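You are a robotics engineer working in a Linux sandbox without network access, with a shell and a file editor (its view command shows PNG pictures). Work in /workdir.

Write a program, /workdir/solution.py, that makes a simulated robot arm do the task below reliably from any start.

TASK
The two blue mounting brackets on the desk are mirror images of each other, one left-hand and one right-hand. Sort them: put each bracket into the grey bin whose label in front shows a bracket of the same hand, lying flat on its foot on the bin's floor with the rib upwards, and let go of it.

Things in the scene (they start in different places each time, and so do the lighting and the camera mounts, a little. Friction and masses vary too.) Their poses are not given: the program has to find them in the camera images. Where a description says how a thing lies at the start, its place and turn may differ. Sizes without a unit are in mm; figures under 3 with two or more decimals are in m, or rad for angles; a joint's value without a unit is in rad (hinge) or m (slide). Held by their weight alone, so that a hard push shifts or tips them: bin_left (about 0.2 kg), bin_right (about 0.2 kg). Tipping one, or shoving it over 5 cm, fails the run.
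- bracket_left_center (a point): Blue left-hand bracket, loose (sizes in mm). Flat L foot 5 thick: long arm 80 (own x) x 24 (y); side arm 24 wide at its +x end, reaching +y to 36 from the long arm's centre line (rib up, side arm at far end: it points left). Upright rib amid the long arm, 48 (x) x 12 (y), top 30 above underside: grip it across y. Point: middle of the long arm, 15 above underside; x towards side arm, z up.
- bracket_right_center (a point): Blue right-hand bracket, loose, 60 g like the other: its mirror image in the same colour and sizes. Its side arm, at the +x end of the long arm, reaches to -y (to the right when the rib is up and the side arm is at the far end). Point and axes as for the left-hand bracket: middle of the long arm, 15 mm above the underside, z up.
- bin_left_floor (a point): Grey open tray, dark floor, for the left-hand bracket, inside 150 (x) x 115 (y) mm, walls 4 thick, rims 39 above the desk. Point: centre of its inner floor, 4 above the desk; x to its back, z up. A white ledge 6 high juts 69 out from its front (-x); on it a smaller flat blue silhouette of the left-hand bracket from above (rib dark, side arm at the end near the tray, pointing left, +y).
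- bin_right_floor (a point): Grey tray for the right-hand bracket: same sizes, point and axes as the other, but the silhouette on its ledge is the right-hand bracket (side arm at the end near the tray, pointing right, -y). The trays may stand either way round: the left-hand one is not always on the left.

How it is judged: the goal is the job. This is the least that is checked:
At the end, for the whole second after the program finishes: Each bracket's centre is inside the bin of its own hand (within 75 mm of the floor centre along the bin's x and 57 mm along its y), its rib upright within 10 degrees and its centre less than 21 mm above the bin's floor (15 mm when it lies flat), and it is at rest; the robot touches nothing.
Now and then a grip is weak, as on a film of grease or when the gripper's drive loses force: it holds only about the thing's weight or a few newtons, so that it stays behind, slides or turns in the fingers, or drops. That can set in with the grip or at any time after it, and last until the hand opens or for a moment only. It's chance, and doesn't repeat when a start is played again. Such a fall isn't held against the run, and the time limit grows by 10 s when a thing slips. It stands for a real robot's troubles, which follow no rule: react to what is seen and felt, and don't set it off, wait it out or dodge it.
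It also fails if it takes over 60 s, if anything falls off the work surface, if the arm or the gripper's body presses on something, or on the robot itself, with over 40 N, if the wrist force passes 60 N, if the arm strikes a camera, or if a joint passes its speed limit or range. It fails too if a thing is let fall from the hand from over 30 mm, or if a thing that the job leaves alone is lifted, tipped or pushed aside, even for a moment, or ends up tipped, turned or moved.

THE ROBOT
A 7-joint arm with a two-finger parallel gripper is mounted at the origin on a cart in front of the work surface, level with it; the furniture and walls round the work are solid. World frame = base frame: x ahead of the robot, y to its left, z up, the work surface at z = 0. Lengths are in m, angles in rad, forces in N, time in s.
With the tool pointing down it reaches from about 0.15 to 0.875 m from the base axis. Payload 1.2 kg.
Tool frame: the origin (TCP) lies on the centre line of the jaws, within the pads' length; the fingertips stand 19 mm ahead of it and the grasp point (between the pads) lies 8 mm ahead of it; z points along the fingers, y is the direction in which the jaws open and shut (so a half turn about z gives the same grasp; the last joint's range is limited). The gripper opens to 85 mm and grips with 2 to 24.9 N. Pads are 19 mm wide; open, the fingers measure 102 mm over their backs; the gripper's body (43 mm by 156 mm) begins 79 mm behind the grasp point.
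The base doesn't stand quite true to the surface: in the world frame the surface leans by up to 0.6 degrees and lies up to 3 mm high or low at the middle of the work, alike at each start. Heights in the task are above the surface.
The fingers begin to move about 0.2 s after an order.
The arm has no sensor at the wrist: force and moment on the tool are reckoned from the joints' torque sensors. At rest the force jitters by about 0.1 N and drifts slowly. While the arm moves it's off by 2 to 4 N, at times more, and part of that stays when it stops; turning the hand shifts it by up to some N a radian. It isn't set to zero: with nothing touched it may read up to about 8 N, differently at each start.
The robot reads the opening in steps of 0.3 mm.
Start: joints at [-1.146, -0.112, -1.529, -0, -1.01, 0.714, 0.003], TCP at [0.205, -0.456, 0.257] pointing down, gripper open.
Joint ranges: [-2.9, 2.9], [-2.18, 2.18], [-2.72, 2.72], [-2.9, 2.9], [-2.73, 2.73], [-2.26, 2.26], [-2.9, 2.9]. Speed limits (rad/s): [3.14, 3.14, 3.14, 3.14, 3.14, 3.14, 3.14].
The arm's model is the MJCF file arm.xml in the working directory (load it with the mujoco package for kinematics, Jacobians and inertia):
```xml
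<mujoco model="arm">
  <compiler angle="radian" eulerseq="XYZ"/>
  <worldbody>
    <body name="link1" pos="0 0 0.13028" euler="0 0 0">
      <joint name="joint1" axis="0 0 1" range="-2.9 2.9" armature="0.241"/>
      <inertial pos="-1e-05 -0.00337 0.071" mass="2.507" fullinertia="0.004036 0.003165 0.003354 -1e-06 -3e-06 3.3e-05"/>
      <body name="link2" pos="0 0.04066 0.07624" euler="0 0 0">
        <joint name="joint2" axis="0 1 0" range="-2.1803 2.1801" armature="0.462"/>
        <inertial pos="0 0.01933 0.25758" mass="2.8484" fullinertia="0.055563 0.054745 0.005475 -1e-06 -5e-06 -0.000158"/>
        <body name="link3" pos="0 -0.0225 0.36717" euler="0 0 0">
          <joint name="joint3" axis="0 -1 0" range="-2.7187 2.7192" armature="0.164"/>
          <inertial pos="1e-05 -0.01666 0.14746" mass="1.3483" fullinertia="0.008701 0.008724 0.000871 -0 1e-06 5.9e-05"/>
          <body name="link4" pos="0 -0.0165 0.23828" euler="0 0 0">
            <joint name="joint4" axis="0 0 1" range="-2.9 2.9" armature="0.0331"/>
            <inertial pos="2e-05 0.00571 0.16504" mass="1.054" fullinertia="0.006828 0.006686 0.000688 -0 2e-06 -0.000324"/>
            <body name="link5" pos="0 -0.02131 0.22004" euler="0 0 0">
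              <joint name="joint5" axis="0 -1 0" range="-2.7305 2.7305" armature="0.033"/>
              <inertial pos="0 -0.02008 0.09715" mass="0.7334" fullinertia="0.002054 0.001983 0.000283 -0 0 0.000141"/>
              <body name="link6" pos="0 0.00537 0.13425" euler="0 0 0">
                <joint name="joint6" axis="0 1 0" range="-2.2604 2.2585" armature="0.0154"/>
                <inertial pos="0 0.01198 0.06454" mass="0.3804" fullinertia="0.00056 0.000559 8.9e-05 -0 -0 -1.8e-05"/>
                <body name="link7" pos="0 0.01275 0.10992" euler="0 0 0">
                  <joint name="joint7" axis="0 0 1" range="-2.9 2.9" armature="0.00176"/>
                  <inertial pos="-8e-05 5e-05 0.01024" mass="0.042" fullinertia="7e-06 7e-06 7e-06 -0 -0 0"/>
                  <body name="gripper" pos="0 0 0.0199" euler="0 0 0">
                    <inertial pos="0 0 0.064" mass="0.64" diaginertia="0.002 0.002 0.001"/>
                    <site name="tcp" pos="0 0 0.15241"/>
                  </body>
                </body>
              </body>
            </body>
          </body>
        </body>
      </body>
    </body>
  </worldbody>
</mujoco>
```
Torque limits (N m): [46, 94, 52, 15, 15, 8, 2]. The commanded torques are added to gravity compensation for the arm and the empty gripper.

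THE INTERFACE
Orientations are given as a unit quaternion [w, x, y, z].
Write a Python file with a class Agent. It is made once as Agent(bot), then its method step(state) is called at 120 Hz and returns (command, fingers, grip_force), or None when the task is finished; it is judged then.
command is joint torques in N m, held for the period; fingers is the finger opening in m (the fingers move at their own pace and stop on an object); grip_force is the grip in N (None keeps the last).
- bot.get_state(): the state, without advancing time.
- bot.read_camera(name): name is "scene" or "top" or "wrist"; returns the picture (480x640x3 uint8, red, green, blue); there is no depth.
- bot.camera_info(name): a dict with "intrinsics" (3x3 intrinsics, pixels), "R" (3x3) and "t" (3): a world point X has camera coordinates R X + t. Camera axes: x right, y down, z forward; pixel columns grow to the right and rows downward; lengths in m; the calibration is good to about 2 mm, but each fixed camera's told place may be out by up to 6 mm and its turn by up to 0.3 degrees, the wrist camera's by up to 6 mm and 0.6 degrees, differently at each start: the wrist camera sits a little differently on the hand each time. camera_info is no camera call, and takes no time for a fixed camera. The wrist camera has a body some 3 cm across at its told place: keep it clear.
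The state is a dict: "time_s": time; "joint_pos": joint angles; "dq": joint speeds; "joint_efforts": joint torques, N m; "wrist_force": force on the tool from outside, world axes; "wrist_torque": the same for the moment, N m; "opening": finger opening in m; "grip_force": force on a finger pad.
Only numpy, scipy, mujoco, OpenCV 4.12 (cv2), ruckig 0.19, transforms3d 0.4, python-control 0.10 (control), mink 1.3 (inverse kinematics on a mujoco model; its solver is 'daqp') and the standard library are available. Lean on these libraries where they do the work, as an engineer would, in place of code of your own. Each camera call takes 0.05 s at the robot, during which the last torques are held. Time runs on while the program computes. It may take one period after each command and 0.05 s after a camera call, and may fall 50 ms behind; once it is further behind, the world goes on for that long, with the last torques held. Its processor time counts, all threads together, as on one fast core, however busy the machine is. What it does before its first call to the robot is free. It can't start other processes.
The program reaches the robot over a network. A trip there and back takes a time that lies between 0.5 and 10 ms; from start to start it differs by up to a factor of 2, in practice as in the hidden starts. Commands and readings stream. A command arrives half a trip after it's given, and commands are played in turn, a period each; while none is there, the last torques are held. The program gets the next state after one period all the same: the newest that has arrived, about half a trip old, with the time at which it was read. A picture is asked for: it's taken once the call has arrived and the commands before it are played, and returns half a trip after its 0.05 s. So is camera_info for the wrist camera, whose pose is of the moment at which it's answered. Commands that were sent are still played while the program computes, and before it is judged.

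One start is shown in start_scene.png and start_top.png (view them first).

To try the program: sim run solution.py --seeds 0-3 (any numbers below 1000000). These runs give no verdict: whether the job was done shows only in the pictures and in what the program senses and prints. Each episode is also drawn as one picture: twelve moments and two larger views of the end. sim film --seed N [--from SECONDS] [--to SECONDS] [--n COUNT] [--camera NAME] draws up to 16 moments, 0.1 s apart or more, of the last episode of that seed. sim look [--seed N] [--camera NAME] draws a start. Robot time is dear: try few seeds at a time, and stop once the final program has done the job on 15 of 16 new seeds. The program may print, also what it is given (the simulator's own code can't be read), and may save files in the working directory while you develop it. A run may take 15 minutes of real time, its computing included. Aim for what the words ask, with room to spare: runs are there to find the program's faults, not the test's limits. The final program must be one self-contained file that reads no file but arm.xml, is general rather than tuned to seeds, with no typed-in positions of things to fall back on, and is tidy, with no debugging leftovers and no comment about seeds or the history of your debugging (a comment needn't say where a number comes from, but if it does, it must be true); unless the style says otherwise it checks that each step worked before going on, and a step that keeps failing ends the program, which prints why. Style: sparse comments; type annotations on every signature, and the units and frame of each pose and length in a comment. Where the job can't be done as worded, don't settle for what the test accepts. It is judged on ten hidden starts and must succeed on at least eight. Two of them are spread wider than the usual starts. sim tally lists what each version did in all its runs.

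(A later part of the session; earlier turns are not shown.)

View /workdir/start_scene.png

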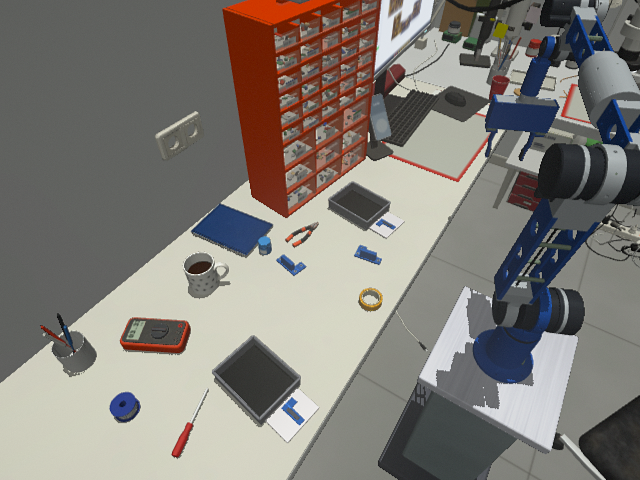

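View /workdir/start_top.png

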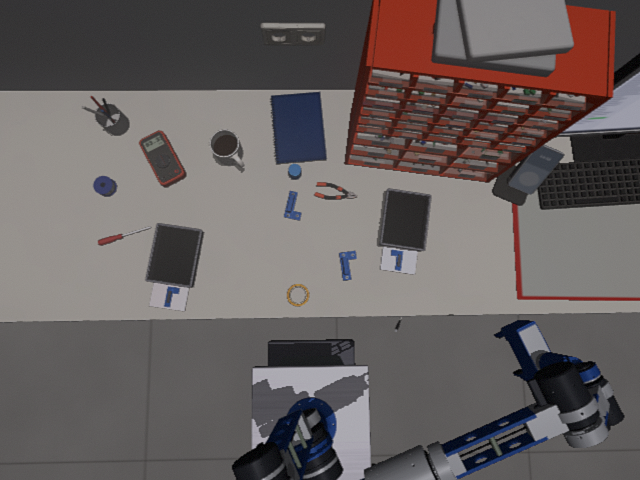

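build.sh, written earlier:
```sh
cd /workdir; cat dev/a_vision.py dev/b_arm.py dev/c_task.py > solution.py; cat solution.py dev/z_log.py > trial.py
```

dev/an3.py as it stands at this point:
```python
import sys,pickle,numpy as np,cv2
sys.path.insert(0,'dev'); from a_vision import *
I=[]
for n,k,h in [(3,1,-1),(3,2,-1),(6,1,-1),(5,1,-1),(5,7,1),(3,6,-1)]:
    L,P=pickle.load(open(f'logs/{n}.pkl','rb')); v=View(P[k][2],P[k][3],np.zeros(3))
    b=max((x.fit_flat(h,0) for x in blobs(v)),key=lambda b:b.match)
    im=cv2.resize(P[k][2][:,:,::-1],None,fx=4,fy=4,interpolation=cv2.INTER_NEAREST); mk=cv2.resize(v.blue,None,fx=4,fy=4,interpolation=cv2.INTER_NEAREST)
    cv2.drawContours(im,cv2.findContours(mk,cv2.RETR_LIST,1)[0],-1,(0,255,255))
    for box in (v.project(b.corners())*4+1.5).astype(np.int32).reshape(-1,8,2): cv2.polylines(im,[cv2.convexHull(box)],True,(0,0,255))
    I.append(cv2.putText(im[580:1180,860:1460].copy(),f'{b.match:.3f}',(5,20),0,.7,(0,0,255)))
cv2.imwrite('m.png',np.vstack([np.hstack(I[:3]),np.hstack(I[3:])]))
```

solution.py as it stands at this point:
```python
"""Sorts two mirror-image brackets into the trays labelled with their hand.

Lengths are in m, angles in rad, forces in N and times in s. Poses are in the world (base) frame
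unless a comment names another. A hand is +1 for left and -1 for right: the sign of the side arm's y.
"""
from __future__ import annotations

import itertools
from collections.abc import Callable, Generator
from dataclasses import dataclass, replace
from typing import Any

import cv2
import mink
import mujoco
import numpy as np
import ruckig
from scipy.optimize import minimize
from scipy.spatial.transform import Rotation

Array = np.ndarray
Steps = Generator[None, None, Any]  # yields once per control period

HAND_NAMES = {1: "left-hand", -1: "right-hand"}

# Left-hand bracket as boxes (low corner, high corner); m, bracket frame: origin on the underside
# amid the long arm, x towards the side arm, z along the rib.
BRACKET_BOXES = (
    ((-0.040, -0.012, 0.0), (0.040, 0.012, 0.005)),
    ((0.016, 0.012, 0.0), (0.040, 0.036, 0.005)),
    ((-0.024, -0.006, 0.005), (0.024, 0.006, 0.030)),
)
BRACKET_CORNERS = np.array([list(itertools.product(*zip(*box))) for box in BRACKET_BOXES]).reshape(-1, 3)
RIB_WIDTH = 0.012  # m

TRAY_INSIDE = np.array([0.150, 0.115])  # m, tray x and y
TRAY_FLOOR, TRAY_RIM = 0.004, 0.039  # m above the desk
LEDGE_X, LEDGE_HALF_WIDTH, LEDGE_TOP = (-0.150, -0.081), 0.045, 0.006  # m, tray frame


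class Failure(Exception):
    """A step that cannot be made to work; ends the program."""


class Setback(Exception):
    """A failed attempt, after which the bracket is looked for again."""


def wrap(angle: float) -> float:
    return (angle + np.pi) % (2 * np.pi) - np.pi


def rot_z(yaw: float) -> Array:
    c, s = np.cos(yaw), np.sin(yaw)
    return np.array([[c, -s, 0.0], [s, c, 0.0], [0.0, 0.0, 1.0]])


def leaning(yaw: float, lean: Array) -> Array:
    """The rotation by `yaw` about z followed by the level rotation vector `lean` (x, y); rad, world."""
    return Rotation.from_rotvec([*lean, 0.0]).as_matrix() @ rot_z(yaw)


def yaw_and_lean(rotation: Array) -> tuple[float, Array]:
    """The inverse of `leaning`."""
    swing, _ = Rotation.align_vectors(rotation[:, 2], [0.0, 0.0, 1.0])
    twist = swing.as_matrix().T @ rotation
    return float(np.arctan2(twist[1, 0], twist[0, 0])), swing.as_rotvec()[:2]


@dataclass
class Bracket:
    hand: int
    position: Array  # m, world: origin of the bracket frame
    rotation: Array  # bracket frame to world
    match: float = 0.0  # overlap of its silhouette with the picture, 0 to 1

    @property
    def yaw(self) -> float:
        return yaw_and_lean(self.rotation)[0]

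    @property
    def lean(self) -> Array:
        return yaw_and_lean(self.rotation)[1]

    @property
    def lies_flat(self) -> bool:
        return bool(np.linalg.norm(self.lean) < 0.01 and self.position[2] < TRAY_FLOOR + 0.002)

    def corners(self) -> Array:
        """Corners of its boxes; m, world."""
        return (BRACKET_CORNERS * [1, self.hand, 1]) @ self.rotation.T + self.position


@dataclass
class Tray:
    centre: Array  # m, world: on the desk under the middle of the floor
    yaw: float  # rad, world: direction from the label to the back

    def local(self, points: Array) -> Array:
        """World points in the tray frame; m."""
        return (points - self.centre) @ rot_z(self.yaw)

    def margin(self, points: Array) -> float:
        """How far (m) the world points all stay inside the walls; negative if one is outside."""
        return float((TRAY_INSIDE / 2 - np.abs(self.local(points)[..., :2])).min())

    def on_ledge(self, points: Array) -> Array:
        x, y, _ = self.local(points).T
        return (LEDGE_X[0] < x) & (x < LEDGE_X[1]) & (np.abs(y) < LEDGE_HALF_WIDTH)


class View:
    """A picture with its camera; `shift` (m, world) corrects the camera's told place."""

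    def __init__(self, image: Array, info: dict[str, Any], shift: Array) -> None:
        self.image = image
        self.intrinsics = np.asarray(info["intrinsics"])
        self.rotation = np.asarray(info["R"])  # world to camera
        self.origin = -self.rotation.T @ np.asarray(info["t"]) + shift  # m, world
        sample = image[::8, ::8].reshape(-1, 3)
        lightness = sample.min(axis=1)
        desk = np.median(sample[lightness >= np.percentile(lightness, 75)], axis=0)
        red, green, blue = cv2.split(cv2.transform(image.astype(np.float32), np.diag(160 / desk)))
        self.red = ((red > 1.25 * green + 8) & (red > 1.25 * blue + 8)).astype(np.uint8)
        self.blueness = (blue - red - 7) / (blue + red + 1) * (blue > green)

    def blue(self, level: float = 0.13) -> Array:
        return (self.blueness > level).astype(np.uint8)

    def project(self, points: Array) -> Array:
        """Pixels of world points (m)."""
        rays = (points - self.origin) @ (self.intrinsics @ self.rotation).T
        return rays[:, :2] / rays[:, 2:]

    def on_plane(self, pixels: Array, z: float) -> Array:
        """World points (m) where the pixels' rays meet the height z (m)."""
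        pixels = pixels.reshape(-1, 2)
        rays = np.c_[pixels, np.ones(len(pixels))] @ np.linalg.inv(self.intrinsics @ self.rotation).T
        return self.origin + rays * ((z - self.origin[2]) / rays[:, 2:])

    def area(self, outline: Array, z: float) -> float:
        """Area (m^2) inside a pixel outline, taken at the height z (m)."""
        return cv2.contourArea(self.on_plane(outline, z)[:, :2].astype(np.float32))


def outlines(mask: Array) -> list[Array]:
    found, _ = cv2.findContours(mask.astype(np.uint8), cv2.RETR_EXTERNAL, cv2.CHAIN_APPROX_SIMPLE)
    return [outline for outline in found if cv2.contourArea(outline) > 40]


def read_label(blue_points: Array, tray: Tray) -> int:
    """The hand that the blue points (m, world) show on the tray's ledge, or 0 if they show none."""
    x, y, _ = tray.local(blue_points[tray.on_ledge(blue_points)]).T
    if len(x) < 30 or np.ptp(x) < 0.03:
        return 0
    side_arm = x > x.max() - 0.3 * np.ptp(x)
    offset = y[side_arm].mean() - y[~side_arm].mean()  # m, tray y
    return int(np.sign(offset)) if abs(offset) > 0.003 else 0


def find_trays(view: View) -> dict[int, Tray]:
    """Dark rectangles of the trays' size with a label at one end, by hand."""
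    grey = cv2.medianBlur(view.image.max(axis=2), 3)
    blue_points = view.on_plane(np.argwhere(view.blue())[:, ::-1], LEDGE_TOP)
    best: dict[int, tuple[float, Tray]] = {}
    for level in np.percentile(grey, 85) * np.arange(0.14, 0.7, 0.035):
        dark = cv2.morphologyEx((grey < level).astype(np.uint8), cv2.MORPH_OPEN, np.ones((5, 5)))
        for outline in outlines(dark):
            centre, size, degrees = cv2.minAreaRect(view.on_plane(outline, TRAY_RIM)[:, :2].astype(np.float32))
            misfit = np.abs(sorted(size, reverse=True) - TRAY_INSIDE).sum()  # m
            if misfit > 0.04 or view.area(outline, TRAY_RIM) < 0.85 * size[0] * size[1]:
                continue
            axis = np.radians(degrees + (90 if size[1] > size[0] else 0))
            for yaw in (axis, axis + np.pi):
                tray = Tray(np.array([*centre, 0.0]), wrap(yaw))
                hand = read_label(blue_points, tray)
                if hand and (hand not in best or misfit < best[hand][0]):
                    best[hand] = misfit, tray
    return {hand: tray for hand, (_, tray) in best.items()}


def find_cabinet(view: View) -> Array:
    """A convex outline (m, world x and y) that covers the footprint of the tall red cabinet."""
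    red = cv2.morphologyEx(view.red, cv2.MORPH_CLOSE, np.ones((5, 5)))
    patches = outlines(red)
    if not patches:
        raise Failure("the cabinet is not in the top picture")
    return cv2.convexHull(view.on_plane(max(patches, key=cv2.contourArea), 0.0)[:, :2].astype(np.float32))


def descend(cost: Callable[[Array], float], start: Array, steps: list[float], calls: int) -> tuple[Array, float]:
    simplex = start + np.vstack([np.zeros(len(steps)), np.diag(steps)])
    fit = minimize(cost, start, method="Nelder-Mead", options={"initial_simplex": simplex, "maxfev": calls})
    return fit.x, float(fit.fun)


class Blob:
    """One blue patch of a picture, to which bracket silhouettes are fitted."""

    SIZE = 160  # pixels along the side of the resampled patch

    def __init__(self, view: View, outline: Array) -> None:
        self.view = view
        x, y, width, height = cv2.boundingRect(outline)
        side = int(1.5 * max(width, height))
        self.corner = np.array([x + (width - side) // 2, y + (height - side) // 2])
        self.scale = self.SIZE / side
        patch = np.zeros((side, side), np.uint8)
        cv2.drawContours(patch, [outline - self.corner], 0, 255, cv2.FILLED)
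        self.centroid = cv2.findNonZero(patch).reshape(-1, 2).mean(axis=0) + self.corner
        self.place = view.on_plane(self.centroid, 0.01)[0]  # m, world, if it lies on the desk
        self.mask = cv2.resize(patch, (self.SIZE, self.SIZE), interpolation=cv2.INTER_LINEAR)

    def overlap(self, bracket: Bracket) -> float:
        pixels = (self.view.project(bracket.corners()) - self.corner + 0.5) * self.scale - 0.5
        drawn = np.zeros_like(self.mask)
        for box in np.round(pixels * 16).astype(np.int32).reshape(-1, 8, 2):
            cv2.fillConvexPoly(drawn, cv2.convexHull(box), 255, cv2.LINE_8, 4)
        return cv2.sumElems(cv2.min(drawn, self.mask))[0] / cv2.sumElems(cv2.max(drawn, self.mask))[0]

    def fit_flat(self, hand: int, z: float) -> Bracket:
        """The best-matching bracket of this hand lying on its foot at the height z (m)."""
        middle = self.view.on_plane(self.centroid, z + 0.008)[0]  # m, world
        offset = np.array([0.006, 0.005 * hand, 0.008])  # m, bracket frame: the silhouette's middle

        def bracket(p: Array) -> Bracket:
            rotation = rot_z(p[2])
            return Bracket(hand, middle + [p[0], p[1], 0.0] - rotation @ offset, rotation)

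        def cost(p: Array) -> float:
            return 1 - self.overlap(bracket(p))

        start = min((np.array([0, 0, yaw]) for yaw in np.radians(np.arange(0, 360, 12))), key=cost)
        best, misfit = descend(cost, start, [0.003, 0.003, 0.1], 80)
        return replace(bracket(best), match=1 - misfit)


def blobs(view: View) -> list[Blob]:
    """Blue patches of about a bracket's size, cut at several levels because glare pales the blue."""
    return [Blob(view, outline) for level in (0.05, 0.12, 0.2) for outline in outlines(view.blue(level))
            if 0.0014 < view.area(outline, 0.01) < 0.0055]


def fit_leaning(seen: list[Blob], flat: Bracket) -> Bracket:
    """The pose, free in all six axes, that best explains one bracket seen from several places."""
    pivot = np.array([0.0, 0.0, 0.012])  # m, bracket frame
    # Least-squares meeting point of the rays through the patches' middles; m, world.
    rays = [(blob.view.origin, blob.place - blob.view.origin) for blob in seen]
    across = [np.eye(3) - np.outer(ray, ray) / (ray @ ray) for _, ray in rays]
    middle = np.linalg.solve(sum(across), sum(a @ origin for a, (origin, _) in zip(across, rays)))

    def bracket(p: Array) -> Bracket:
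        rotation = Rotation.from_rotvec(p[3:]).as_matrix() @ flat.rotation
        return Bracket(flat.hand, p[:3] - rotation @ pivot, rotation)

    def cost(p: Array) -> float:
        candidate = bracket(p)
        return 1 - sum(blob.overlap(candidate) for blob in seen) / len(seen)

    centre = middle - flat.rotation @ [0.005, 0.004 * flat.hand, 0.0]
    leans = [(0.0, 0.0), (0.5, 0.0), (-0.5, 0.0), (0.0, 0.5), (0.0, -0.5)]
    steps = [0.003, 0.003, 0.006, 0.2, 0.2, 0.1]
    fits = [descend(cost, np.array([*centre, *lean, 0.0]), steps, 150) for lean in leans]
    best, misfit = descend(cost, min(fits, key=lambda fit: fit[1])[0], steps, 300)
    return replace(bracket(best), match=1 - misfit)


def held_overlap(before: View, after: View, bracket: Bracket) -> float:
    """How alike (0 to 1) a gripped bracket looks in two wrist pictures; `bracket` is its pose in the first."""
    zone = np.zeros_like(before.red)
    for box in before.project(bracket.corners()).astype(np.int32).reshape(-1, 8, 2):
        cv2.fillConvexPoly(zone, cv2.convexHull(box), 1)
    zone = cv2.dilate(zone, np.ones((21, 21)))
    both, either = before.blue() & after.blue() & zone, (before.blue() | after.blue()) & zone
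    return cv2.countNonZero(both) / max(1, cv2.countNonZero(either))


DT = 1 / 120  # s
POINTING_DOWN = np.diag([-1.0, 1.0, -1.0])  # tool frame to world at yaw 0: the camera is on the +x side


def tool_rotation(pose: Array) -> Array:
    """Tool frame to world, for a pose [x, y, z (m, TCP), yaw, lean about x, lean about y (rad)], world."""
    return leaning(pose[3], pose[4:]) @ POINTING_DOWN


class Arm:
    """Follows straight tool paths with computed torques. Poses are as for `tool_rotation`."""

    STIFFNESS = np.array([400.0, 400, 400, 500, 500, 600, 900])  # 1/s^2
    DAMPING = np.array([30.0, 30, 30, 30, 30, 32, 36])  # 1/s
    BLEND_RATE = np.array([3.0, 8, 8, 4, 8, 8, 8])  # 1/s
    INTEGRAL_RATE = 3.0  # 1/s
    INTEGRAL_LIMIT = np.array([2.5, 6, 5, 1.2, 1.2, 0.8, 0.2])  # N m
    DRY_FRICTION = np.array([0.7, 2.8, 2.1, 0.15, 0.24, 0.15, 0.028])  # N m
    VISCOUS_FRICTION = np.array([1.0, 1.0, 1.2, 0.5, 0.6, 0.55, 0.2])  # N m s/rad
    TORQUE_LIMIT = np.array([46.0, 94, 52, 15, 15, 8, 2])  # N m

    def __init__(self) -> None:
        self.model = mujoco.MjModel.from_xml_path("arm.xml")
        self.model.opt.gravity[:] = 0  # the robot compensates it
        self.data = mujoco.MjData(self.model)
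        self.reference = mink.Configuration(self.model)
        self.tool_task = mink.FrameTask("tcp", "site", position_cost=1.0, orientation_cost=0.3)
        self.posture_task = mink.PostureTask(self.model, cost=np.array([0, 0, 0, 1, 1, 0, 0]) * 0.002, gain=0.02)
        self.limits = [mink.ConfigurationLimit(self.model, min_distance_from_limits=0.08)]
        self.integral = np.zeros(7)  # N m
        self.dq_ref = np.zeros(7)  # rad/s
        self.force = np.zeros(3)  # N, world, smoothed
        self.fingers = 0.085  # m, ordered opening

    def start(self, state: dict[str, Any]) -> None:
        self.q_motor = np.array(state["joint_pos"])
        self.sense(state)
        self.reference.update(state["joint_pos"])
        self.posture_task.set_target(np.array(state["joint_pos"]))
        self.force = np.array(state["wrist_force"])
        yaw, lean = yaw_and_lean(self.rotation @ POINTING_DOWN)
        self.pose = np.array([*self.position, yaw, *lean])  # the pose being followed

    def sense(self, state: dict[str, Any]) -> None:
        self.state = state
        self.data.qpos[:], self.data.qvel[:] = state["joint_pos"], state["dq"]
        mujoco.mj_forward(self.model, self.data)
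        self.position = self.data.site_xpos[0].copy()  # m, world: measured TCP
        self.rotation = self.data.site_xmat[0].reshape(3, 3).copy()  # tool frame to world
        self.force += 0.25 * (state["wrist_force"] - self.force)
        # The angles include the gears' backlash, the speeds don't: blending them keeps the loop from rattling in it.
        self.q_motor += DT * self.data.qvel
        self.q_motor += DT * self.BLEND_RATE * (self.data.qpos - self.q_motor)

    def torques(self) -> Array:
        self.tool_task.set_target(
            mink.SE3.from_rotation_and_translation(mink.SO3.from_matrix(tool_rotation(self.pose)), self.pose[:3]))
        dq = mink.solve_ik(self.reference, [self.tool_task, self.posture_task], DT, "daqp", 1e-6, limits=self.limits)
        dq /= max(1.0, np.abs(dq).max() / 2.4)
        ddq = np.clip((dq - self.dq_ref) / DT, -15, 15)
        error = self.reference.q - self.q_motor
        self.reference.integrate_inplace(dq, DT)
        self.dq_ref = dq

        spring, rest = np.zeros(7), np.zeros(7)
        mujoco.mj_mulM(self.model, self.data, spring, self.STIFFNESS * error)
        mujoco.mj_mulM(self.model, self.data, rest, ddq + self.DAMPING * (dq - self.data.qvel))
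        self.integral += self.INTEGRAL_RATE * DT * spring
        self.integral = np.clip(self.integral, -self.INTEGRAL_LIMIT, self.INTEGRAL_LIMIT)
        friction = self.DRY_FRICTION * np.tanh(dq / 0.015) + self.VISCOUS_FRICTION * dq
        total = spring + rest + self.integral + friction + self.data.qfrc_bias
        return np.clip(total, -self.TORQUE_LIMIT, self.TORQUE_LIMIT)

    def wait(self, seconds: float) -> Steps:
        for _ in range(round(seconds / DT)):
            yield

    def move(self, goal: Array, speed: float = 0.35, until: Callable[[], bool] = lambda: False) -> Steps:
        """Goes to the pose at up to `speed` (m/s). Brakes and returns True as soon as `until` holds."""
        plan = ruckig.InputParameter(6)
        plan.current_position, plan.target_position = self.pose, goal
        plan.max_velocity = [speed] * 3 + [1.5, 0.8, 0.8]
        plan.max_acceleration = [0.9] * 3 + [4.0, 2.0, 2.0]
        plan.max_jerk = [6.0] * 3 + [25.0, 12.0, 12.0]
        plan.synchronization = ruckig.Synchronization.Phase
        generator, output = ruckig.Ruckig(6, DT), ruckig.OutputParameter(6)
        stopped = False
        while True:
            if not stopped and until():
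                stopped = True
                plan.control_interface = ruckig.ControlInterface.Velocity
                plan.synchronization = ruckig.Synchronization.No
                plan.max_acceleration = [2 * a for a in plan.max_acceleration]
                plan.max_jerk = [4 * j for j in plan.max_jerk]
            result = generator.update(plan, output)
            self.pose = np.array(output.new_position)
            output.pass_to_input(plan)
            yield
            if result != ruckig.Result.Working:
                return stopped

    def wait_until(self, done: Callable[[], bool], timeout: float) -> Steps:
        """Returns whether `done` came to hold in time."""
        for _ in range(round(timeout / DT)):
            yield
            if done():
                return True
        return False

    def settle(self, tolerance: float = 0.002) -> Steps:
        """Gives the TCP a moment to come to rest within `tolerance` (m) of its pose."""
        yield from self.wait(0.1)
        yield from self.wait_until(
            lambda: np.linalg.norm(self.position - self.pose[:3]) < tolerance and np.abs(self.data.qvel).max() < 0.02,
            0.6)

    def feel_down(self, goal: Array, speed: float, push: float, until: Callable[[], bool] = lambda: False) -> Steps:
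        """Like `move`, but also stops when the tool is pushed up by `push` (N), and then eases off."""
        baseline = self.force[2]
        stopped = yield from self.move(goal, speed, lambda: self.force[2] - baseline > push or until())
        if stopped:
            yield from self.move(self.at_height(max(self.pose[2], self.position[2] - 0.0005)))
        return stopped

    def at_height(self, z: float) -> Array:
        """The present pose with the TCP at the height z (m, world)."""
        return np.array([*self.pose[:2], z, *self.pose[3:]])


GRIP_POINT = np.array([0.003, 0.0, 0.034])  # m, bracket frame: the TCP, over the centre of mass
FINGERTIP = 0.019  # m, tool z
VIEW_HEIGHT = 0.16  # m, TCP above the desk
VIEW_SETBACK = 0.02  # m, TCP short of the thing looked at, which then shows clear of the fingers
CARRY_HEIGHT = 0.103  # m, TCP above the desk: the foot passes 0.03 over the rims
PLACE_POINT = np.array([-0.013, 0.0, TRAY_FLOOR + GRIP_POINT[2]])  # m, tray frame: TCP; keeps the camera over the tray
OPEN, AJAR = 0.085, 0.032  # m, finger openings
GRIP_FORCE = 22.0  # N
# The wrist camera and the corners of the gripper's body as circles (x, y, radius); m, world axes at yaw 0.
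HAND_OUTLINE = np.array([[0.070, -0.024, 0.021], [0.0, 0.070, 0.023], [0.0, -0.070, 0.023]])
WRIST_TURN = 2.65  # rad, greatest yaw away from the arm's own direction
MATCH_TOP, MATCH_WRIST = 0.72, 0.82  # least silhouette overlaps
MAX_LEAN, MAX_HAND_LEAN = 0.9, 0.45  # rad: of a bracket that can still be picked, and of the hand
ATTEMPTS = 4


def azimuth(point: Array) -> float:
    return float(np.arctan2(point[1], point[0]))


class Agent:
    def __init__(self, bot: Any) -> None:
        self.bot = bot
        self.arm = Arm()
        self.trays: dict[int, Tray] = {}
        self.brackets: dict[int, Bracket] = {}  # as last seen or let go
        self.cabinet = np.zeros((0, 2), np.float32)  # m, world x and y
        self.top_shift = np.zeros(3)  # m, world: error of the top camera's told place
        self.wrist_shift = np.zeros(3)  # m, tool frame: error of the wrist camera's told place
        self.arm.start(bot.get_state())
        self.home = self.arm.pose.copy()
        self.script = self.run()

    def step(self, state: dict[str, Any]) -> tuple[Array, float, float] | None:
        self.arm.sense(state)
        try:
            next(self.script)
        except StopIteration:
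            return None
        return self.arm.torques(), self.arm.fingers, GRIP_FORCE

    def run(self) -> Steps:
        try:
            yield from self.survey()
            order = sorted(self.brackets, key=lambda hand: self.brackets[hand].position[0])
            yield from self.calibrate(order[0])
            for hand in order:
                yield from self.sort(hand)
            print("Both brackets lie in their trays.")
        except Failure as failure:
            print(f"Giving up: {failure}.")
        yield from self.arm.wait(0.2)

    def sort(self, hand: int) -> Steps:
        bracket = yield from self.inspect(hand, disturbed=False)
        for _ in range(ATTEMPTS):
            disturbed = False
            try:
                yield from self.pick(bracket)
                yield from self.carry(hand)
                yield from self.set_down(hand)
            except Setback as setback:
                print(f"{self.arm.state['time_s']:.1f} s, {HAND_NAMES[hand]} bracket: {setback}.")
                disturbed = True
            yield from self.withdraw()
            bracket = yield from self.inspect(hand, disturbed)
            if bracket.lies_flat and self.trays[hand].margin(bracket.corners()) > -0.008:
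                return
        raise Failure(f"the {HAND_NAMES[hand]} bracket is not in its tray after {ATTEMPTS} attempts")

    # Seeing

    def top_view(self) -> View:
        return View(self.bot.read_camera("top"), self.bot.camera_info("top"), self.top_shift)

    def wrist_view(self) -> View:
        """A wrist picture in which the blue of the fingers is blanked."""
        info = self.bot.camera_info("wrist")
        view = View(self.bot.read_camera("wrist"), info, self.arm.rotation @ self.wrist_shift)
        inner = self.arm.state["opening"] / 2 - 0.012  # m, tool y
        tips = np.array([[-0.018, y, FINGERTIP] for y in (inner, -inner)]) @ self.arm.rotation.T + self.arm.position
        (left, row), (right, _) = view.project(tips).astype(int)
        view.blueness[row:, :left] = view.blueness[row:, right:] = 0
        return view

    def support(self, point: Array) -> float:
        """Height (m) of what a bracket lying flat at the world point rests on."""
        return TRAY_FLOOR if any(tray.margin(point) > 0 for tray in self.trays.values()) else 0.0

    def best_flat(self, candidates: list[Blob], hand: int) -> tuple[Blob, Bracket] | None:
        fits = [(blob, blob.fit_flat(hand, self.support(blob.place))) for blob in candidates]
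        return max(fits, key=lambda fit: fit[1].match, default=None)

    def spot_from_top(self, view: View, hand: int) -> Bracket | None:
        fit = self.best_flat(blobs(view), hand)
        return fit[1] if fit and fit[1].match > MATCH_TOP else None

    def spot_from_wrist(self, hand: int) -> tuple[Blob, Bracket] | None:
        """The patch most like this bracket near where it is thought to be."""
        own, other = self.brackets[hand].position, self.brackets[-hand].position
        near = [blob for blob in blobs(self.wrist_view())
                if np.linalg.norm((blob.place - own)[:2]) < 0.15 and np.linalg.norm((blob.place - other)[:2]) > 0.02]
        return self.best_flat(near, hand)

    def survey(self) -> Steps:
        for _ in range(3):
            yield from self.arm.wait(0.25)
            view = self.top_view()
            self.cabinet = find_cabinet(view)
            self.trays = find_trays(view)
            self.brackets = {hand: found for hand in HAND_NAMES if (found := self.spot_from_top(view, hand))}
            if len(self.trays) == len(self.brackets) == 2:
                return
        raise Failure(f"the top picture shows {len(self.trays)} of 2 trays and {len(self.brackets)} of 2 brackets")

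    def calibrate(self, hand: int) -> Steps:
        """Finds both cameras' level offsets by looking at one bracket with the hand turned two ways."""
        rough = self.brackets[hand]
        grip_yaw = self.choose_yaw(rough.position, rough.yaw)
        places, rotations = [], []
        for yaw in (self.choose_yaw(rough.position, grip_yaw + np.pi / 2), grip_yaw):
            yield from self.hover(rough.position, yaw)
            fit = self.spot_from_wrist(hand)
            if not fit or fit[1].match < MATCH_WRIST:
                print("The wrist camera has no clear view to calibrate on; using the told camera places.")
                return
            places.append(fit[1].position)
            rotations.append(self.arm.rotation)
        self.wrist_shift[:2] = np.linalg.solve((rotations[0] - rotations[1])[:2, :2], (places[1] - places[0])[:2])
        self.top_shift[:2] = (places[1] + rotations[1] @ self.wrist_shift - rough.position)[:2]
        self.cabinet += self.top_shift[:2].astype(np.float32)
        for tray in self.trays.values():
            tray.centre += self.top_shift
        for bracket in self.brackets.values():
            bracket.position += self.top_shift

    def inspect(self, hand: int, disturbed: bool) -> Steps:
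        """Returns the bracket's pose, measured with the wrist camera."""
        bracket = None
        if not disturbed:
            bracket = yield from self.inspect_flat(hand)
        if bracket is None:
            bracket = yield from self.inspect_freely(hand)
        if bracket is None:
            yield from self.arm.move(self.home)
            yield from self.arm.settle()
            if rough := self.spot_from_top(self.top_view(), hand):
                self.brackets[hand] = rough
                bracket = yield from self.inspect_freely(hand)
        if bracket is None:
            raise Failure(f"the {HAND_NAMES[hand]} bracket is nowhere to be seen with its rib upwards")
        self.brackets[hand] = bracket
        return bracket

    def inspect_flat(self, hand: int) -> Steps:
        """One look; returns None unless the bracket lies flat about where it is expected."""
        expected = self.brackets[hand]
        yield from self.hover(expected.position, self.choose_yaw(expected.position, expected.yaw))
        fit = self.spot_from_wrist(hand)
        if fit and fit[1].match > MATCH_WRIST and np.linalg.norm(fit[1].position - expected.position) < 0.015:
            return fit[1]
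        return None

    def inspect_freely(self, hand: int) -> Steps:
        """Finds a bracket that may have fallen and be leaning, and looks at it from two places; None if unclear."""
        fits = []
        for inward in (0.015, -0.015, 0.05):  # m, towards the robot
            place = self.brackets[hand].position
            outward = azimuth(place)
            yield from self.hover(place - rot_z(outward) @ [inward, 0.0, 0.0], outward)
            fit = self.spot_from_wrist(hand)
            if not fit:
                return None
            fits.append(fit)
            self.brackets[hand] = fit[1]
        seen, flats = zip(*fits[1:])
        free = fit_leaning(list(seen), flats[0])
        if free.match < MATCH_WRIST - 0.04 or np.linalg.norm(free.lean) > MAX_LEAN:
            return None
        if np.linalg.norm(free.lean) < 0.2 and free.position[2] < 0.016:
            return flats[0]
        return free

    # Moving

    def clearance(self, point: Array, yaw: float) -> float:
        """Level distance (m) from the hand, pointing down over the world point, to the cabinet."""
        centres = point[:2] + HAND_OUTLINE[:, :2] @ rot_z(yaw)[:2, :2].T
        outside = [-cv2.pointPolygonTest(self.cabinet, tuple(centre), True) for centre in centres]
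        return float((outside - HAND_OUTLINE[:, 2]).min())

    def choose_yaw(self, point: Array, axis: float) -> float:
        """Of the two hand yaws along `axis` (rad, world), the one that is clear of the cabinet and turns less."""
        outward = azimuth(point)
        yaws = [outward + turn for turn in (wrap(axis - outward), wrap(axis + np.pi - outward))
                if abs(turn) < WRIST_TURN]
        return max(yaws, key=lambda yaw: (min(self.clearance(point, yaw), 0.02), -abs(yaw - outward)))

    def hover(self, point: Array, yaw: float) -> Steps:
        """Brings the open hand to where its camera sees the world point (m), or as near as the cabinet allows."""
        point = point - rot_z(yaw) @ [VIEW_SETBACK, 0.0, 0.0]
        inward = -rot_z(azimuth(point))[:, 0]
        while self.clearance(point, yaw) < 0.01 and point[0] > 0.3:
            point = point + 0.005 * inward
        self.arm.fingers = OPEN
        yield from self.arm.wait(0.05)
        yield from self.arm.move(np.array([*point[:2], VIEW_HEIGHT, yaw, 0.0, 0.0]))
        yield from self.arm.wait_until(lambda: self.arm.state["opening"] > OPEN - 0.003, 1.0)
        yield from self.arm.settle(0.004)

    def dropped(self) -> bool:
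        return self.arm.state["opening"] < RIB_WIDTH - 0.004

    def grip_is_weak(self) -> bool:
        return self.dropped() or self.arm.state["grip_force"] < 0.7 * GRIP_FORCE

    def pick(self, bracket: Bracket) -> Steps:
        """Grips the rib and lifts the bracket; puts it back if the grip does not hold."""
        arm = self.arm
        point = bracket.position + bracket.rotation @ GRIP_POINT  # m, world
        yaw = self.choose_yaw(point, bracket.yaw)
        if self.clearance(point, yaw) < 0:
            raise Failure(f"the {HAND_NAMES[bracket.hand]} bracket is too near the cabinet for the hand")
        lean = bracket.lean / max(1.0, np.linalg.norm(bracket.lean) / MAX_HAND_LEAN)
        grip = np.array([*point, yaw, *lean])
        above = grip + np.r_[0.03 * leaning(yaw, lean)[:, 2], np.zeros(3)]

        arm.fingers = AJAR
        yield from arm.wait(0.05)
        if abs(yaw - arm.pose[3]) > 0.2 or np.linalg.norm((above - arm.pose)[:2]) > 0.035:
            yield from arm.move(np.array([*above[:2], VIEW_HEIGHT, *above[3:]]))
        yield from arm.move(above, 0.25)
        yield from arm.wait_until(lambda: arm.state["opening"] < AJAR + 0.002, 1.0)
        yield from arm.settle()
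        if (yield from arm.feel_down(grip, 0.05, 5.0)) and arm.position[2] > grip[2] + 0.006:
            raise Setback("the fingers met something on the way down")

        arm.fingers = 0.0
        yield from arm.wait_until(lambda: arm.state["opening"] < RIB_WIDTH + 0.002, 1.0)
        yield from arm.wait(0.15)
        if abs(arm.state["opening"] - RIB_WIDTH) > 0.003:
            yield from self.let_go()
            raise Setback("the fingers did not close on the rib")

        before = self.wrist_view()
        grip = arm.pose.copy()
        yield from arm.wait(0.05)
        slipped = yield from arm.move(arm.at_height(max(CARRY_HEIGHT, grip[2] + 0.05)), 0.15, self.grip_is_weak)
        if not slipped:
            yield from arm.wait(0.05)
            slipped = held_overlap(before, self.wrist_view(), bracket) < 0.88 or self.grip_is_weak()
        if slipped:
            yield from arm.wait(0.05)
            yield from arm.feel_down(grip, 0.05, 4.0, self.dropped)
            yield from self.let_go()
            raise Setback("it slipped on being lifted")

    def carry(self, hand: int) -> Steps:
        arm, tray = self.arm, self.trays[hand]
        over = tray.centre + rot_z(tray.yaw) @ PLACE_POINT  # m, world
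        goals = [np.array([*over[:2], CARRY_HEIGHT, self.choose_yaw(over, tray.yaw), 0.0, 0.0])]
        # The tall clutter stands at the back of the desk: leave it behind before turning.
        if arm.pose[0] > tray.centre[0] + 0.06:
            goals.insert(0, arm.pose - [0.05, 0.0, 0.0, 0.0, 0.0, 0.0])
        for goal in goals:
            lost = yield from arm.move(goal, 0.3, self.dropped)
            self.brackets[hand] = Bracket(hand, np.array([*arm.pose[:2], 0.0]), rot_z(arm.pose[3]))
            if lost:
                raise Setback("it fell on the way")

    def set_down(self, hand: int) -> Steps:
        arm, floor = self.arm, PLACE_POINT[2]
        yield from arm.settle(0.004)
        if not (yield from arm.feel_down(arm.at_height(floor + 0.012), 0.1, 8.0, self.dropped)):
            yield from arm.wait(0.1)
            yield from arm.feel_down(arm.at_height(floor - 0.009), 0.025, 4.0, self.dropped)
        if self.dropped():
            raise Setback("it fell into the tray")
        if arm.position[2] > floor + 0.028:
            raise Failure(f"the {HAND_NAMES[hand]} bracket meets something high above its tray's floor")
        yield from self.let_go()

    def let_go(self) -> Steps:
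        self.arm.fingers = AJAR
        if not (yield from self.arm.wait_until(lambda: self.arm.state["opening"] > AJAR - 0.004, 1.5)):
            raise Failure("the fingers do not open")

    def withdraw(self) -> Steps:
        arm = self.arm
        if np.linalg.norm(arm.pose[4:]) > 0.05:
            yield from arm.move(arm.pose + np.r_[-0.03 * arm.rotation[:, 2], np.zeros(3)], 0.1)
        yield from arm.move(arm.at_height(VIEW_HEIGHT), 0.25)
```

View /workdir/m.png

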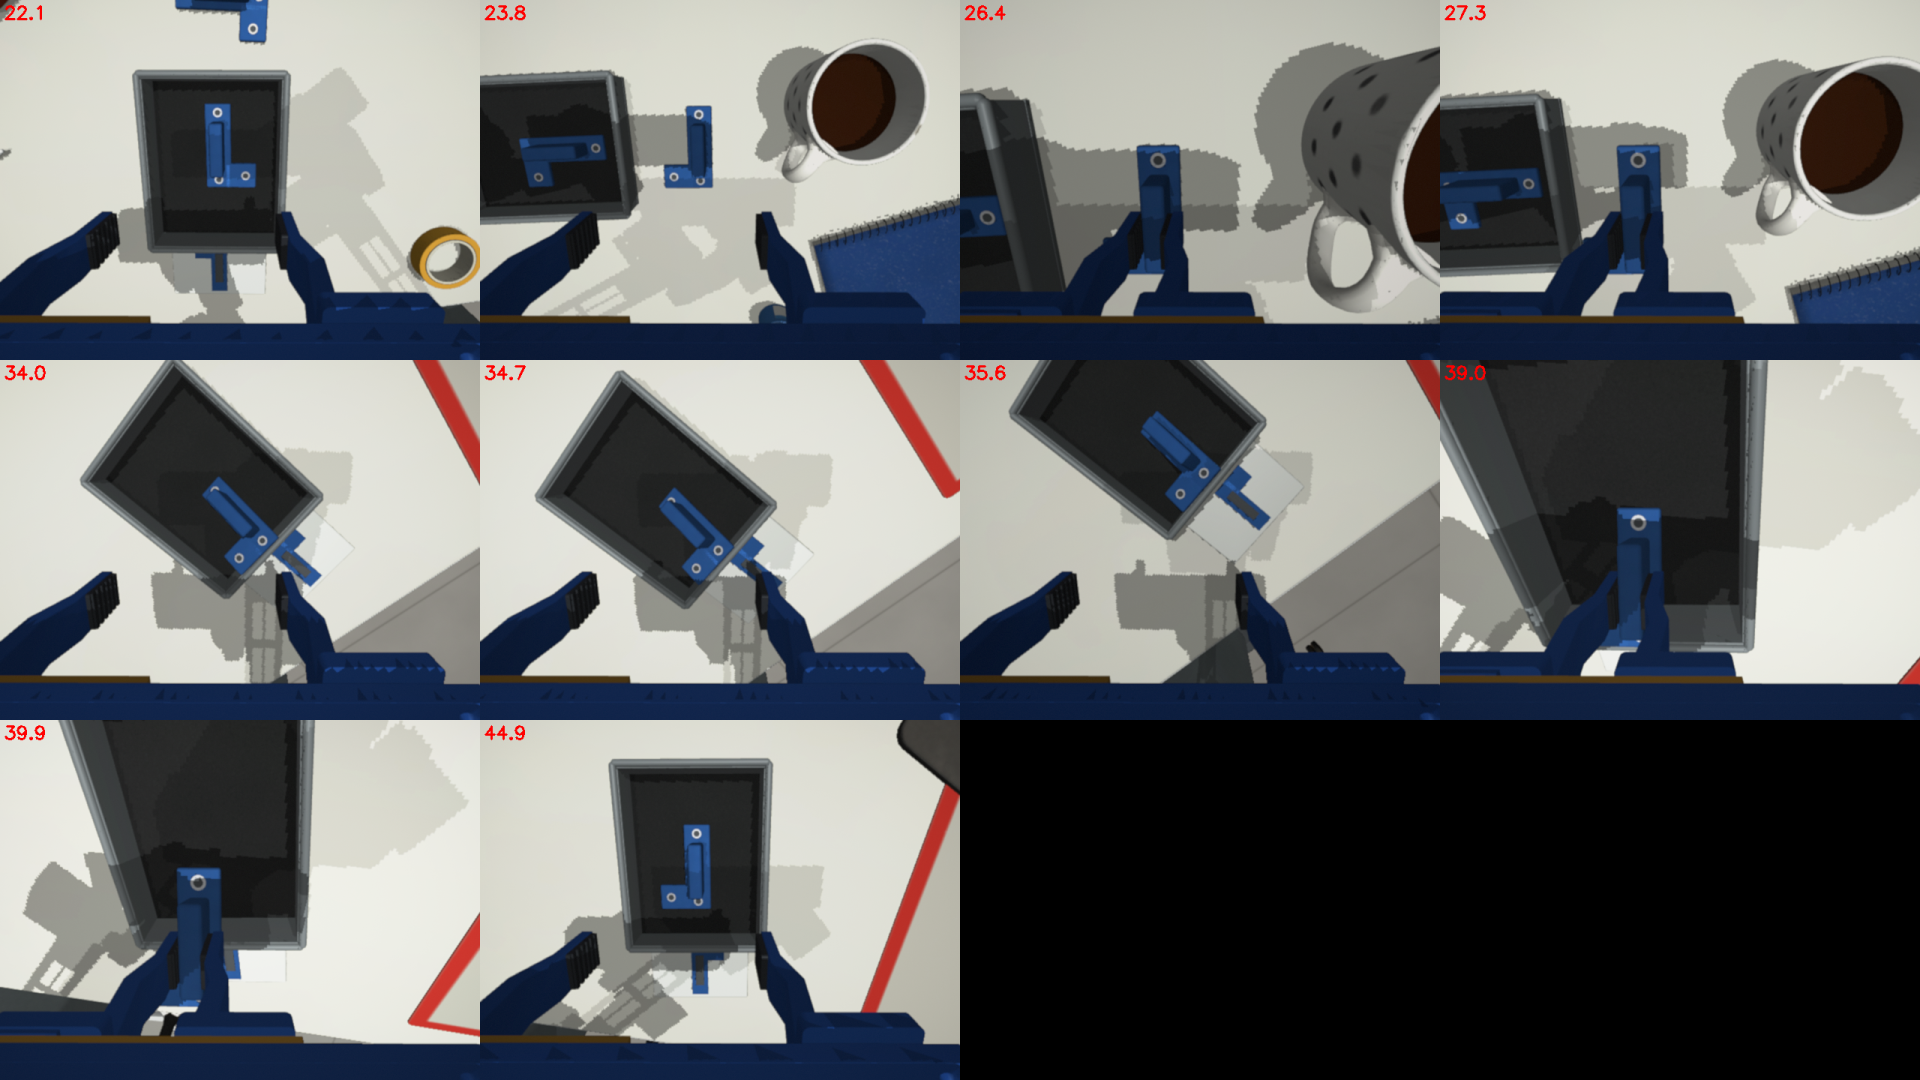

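```bash
cd /workdir; python - <<'E'
import pickle,numpy as np
from scipy.signal import lfilter
for n in range(1,9):
    L,_=pickle.load(open(f'logs/{n}.pkl','rb')); F=lfilter([.25],[1,-.75],L[:,37]); dz=np.r_[0,np.diff(L[:,34])]<-1e-7; o=[]
    st=np.flatnonzero(dz[1:]&~dz[:-1]); en=np.flatnonzero(~dz[1:]&dz[:-1])
    for a,b in zip(st,en):
        if L[a,34]<.11 and b-a>20: o.append(f'{L[a,34]*1e3:.0f}:{(F[a:b-12]-F[a]).max():.1f}')
    print(n,*o)
s=open('dev/c_task.py').read()
old=s[s.index("    def set_down("):s.index("    def let_go(")]
s=s.replace(old,'''    def set_down(self, z: float) -> Steps:
        """Lowers the held bracket until it rests, expected with the TCP at the height z (m, world), and lets go."""
        arm = self.arm
        for _ in range(3):
            yield from arm.wait(0.1)
            near = arm.at_height(min(arm.pose[2], z + 0.012))
            if not (yield from arm.feel_down(near, 0.1, 8.0, self.dropped)):
                yield from arm.wait(0.1)
                yield from arm.feel_down(arm.at_height(z - 0.009), 0.025, 4.0, self.dropped)
            if self.dropped():
                raise Setback("it fell from the fingers")
            if arm.position[2] < z + MAX_RELEASE_HEIGHT:
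                yield from self.let_go()
                return
            yield from arm.move(arm.at_height(arm.pose[2] + 0.005))
        raise Failure("the bracket keeps meeting something too high up to be let go")

''')
s=s.replace('''            yield from arm.wait(0.05)
            yield from arm.feel_down(grip, 0.05, 4.0, self.dropped)
            yield from self.let_go()
            raise Setback("it slipped on being lifted")''','''            yield from self.set_down(gripped_at)
            raise Setback("the grip gave way on lifting")''')
s=s.replace("        grip = arm.pose.copy()\n","        gripped_at = arm.pose[2]  # m, world z\n").replace("max(CARRY_HEIGHT, grip[2] + 0.05)","max(CARRY_HEIGHT, gripped_at + 0.05)")
s=s.replace("yield from self.set_down(hand)","yield from self.set_down(PLACE_POINT[2])")
s=s.replace("ATTEMPTS = 4","MAX_RELEASE_HEIGHT = 0.025  # m above where the bracket should touch down\nATTEMPTS = 4")
s=s.replace("WRIST_TURN = 2.65","TURNING_ROOM = 0.105  # m, level, from the TCP: the hand's outline at any yaw, and some to spare\nWRIST_TURN = 2.65")
s=s.replace('''    def clearance(self''','''    def room(self, point: Array) -> float:
        """Level distance (m) from the world point to the cabinet."""
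        return -cv2.pointPolygonTest(self.cabinet, (point[0], point[1]), True)

    def clearance(self''').replace('''        outside = [-cv2.pointPolygonTest(self.cabinet, tuple(centre), True) for centre in centres]
        return float((outside - HAND_OUTLINE[:, 2]).min())''','''        return min(self.room(centre) - radius for centre, radius in zip(centres, HAND_OUTLINE[:, 2]))''')
s=s.replace("while self.clearance(point, yaw) < 0.01 and point[0] > 0.3:","while self.room(point) < TURNING_ROOM:")
s=s.replace("min(self.clearance(point, yaw), 0.02)","min(self.clearance(point, yaw), 0.012)")
s=s.replace("CARRY_HEIGHT, self.choose_yaw(over, tray.yaw), 0.0","CARRY_HEIGHT, azimuth(over) + wrap(tray.yaw - azimuth(over)), 0.0")
s=s.replace("CARRY_HEIGHT, azimuth(over) + wrap(tray.yaw - azimuth(over)), 0.0","CARRY_HEIGHT, tray.yaw, 0.0")
s=s.replace("if arm.pose[0] > tray.centre[0] + 0.06:","if arm.pose[0] > tray.centre[0] + 0.06 or self.room(arm.pose) < TURNING_ROOM:")
s=s.replace("goals.insert(0, arm.pose - [0.05, 0.0, 0.0, 0.0, 0.0, 0.0])","goals.insert(0, arm.pose - [0.05, 0.0, 0.0, 0.0, 0.0, 0.0])  # m, world x")
s=s.replace('''                raise Setback("it fell on the way")
''','''                raise Setback("it fell on the way")
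        yield from arm.settle(0.004)
''')
s=s.replace('''        yield from self.hover(expected.position, self.choose_yaw(expected.position, expected.yaw))
''','''        in_tray = self.trays[hand].margin(expected.position) > 0
        yaw = self.trays[hand].yaw if in_tray else self.choose_yaw(expected.position, expected.yaw)
        yield from self.hover(expected.position, yaw)
''')
s=s.replace("np.linalg.norm(free.lean) < 0.2 and","np.linalg.norm(free.lean) < 0.15 and")
s=s.replace('''        grip = np.array([*point, yaw, *lean])
        above = grip + np.r_[0.03 * leaning(yaw, lean)[:, 2], np.zeros(3)]
''','''        grip = np.array([*point, yaw, *lean])  # m and rad, world
        above = grip + np.r_[0.03 * leaning(yaw, lean)[:, 2], np.zeros(3)]  # 0.03 m back along the fingers
''')
s=s.replace('''    def withdraw(self) -> Steps:
''','''    def withdraw(self) -> Steps:
        """Rises to the viewing height, first backing 0.03 m along the fingers if the hand leans."""
''')
s=s.replace("self.home = self.arm.pose.copy()","self.home = self.arm.pose.copy()  # m and rad, world: out of the top camera's way")
s=s.replace("places, rotations = [], []","places, rotations = [], []  # m, world; tool frame to world")
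s=s.replace("        self.cabinet = np.zeros","        self.cabinet = np.zeros")
s=s.replace("(0.5, 0.0), (-0.5","(0.5, 0.0), (-0.5")
open('dev/c_task.py','w').write(s)
s=open('dev/a_vision.py').read()
s=s.replace("        sample = image[::8, ::8]","        # White balance on the desk, the palest large area.\n        sample = image[::8, ::8]")
s=s.replace("(0.0, 0.5), (0.0, -0.5)]","(0.0, 0.5), (0.0, -0.5)]  # rad, world x and y")
s=s.replace("steps = [0.003, 0.003, 0.006, 0.2, 0.2, 0.1]","steps = [0.003, 0.003, 0.006, 0.2, 0.2, 0.1]  # m and rad, world")
s=s.replace("0.004 * flat.hand, 0.0]","0.004 * flat.hand, 0.0]  # m, world: first guess of the pivot")
s=s.replace("descend(cost, start, [0.003, 0.003, 0.1], 80)","descend(cost, start, [0.003, 0.003, 0.1], 80)  # m, m and rad, world")
s=s.replace("< 0.0055]","< 0.0055]  # m^2")
s=s.replace("descend(","local_minimum(").replace('''def local_minimum(cost: Callable[[Array], float], start: Array, steps: list[float], calls: int) -> tuple[Array, float]:''','''def local_minimum(cost: Callable[[Array], float], start: Array, steps: list[float],
                  calls: int) -> tuple[Array, float]:''')
s=s.replace("with a label at one end, by hand.","with a label at one end, keyed by the hand shown.")
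open('dev/a_vision.py','w').write(s)
s=open('dev/b_arm.py').read()
s=s.replace("self.q_motor = np.array(state[\"joint_pos\"])","self.q_motor = np.array(state[\"joint_pos\"])  # rad").replace("# the pose being followed","# m and rad, world: the pose being followed")
s=s.replace("[1.5, 0.8, 0.8]","[1.5, 0.8, 0.8]  # m/s and rad/s").replace("the camera is on the +x side","the camera is on the world's +x side")
open('dev/b_arm.py','w').write(s)
E
sh dev/build.sh; awk 'length>120' solution.py; python -m pyflakes solution.py; sim run trial.py --seeds 100-103 | grep -v drawn
```

```text
1 61:2.5 61:1.3 100:2.4 47:0.9 61:0.6 100:1.6 47:0.8
2 64:1.7
3 64:1.3 103:1.6 50:0.6 64:1.0 103:2.0 50:1.3
4 64:2.3 103:1.0 50:0.9 64:1.6 103:2.1 50:1.9
5 64:1.7 103:1.7 50:1.3 64:0.6 103:1.2 50:1.7
6 64:1.1 103:1.3 50:0.6 64:0.3 103:0.9 50:1.0
7 64:0.8 64:0.7 103:2.6 50:0.6 64:1.1 103:2.0
8 64:0.6 64:0.8 103:0.7 50:0.9 64:0.8 103:2.0 77:1.1 103:0.6 50:1.9
seed 100: ran (36.9 s, 0.24 s of it while the program computed)
  peaks (forces smoothed over 0.04 s; joint_speed as a share of its limit): {'wrist_N': 6.75, 'joint_speed': 0.71}
  printed:
      2.6 wrist 1 (array([0.4425, 0.0383, 0.    ]), 1.08, 0.919, 'tray margin', -0.221)
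      4.5 wrist 1 (array([0.4442, 0.0347, 0.    ]), 1.1, 0.946, 'tray margin', -0.225)
      shifts [-0.0028  0.0003  0.    ] [0.0025 0.0088 0.    ] clear [np.float64(0.225), np.float64(0.155)]
      5.0 wrist 1 (array([0.4452, 0.0375, 0.    ]), 1.09, 0.944, 'tray margin', -0.231)
      10.0 let go z 0.0374 ref 0.0368
    10.4 s, left-hand bracket: the grip gave way on lifting.
      12.7 wrist 1 (array([0.4461, 0.0381, 0.    ]), 1.1, 0.933, 'tray margin', -0.23)
      13.5 wrist 1 (array([0.446, 0.038, 0.   ]), 1.08, 0.926, 'tray margin', -0.23)
      14.4 wrist 1 (array([0.4457, 0.0374, 0.    ]), 1.07, 0.943, 'tray margin', -0.231)
      free [ 0.4456  0.0381 -0.0042] 1.08 [-0.0185  0.0277] 0.948
      held 0.997
      22.3 let go z 0.0367 ref 0.0362
      24.4 wrist 1 (array([0.4757, 0.2823, 0.004 ]), -0.18, 0.974, 'tray margin', 0.02)
      25.6 wrist -1 (array([0.6222, 0.1058, 0.    ]), -3.09, 0.933, 'tray margin', -0.336)
      held 0.982
      33.3 let go z 0.0407 ref 0.0402
      35.4 wrist -1 (array([ 0.4535, -0.2813,  0.004 ]), -2.98, 0.974, 'tray margin', 0.022)
    Both brackets lie in their trays.
    log 12
seed 101: ran (25.53 s, 0.24 s of it while the program computed)
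  peaks (forces smoothed over 0.04 s; joint_speed as a share of its limit): {'wrist_N': 3.66, 'joint_speed': 0.52}
  printed:
      2.8 wrist -1 (array([ 0.4568, -0.0403,  0.    ]), -0.35, 0.948, 'tray margin', -0.222)
      4.6 wrist -1 (array([ 0.4543, -0.0374,  0.    ]), -0.35, 0.956, 'tray margin', -0.219)
      shifts [-0.0026  0.0007  0.    ] [-0.0007  0.001   0.    ] clear [np.float64(0.107), np.float64(0.191)]
      5.0 wrist -1 (array([ 0.457 , -0.0375,  0.    ]), -0.34, 0.966, 'tray margin', -0.22)
      held 0.982
      11.6 let go z 0.0369 ref 0.0364
      13.6 wrist -1 (array([0.465 , 0.1942, 0.004 ]), -0.05, 0.972, 'tray margin', 0.02)
      14.9 wrist 1 (array([0.5613, 0.0065, 0.    ]), -0.34, 0.939, 'tray margin', -0.181)
      held 0.993
      21.9 let go z 0.0394 ref 0.0389
      24.0 wrist 1 (array([ 0.4754, -0.2083,  0.004 ]), 0.04, 0.974, 'tray margin', 0.02)
    Both brackets lie in their trays.
    log 11
seed 102: ran (28.18 s, 0.25 s of it while the program computed)
  peaks (forces smoothed over 0.04 s; joint_speed as a share of its limit): {'wrist_N': 4.91, 'joint_speed': 0.61}
  printed:
      2.8 wrist -1 (array([ 0.5471, -0.1365,  0.    ]), 2.72, 0.913, 'tray margin', -0.258)
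      4.6 wrist -1 (array([ 0.5486, -0.1422,  0.    ]), 2.72, 0.921, 'tray margin', -0.252)
      shifts [0.0041 0.0004 0.    ] [-0.0062 -0.0047  0.    ] clear [np.float64(0.301), np.float64(0.094)]
      5.1 wrist -1 (array([ 0.5439, -0.1402,  0.    ]), 2.72, 0.92, 'tray margin', -0.259)
      held 0.985
      12.4 let go z 0.0398 ref 0.0393
      14.5 wrist -1 (array([ 0.4411, -0.4095,  0.004 ]), -3.11, 0.976, 'tray margin', 0.022)
      16.9 wrist 1 (array([0.5471, 0.181 , 0.    ]), 1.76, 0.923, 'tray margin', -0.167)
      held 0.992
      24.6 let go z 0.0373 ref 0.0368
      26.6 wrist 1 (array([0.4459, 0.3723, 0.004 ]), -0.07, 0.958, 'tray margin', 0.02)
    Both brackets lie in their trays.
    log 10
seed 103: ran (26.83 s, 0.29 s of it while the program computed)
  peaks (forces smoothed over 0.04 s; joint_speed as a share of its limit): {'wrist_N': 5.35, 'joint_speed': 0.65}
  printed:
      2.8 wrist 1 (array([ 0.3956, -0.1731,  0.    ]), -0.51, 0.928, 'tray margin', -0.175)
      4.6 wrist 1 (array([ 0.3905, -0.1717,  0.    ]), -0.51, 0.952, 'tray margin', -0.177)
      shifts [-0.0019  0.0032  0.    ] [-0.0012 -0.0119  0.    ] clear [np.float64(0.242), np.float64(0.283)]
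      5.2 wrist 1 (array([ 0.3937, -0.17  ,  0.    ]), -0.51, 0.945, 'tray margin', -0.189)
      held 0.979
      12.0 let go z 0.0386 ref 0.0381
      14.1 wrist 1 (array([ 0.5469, -0.363 ,  0.004 ]), 0.15, 0.968, 'tray margin', 0.02)
      16.2 wrist -1 (array([0.5028, 0.1433, 0.    ]), -1.41, 0.949, 'tray margin', -0.21)
      held 0.979
      23.2 let go z 0.0371 ref 0.0366
      25.3 wrist -1 (array([0.4388, 0.3635, 0.004 ]), -3.08, 0.969, 'tray margin', 0.022)
    Both brackets lie in their trays.
    log 9
4 run
```

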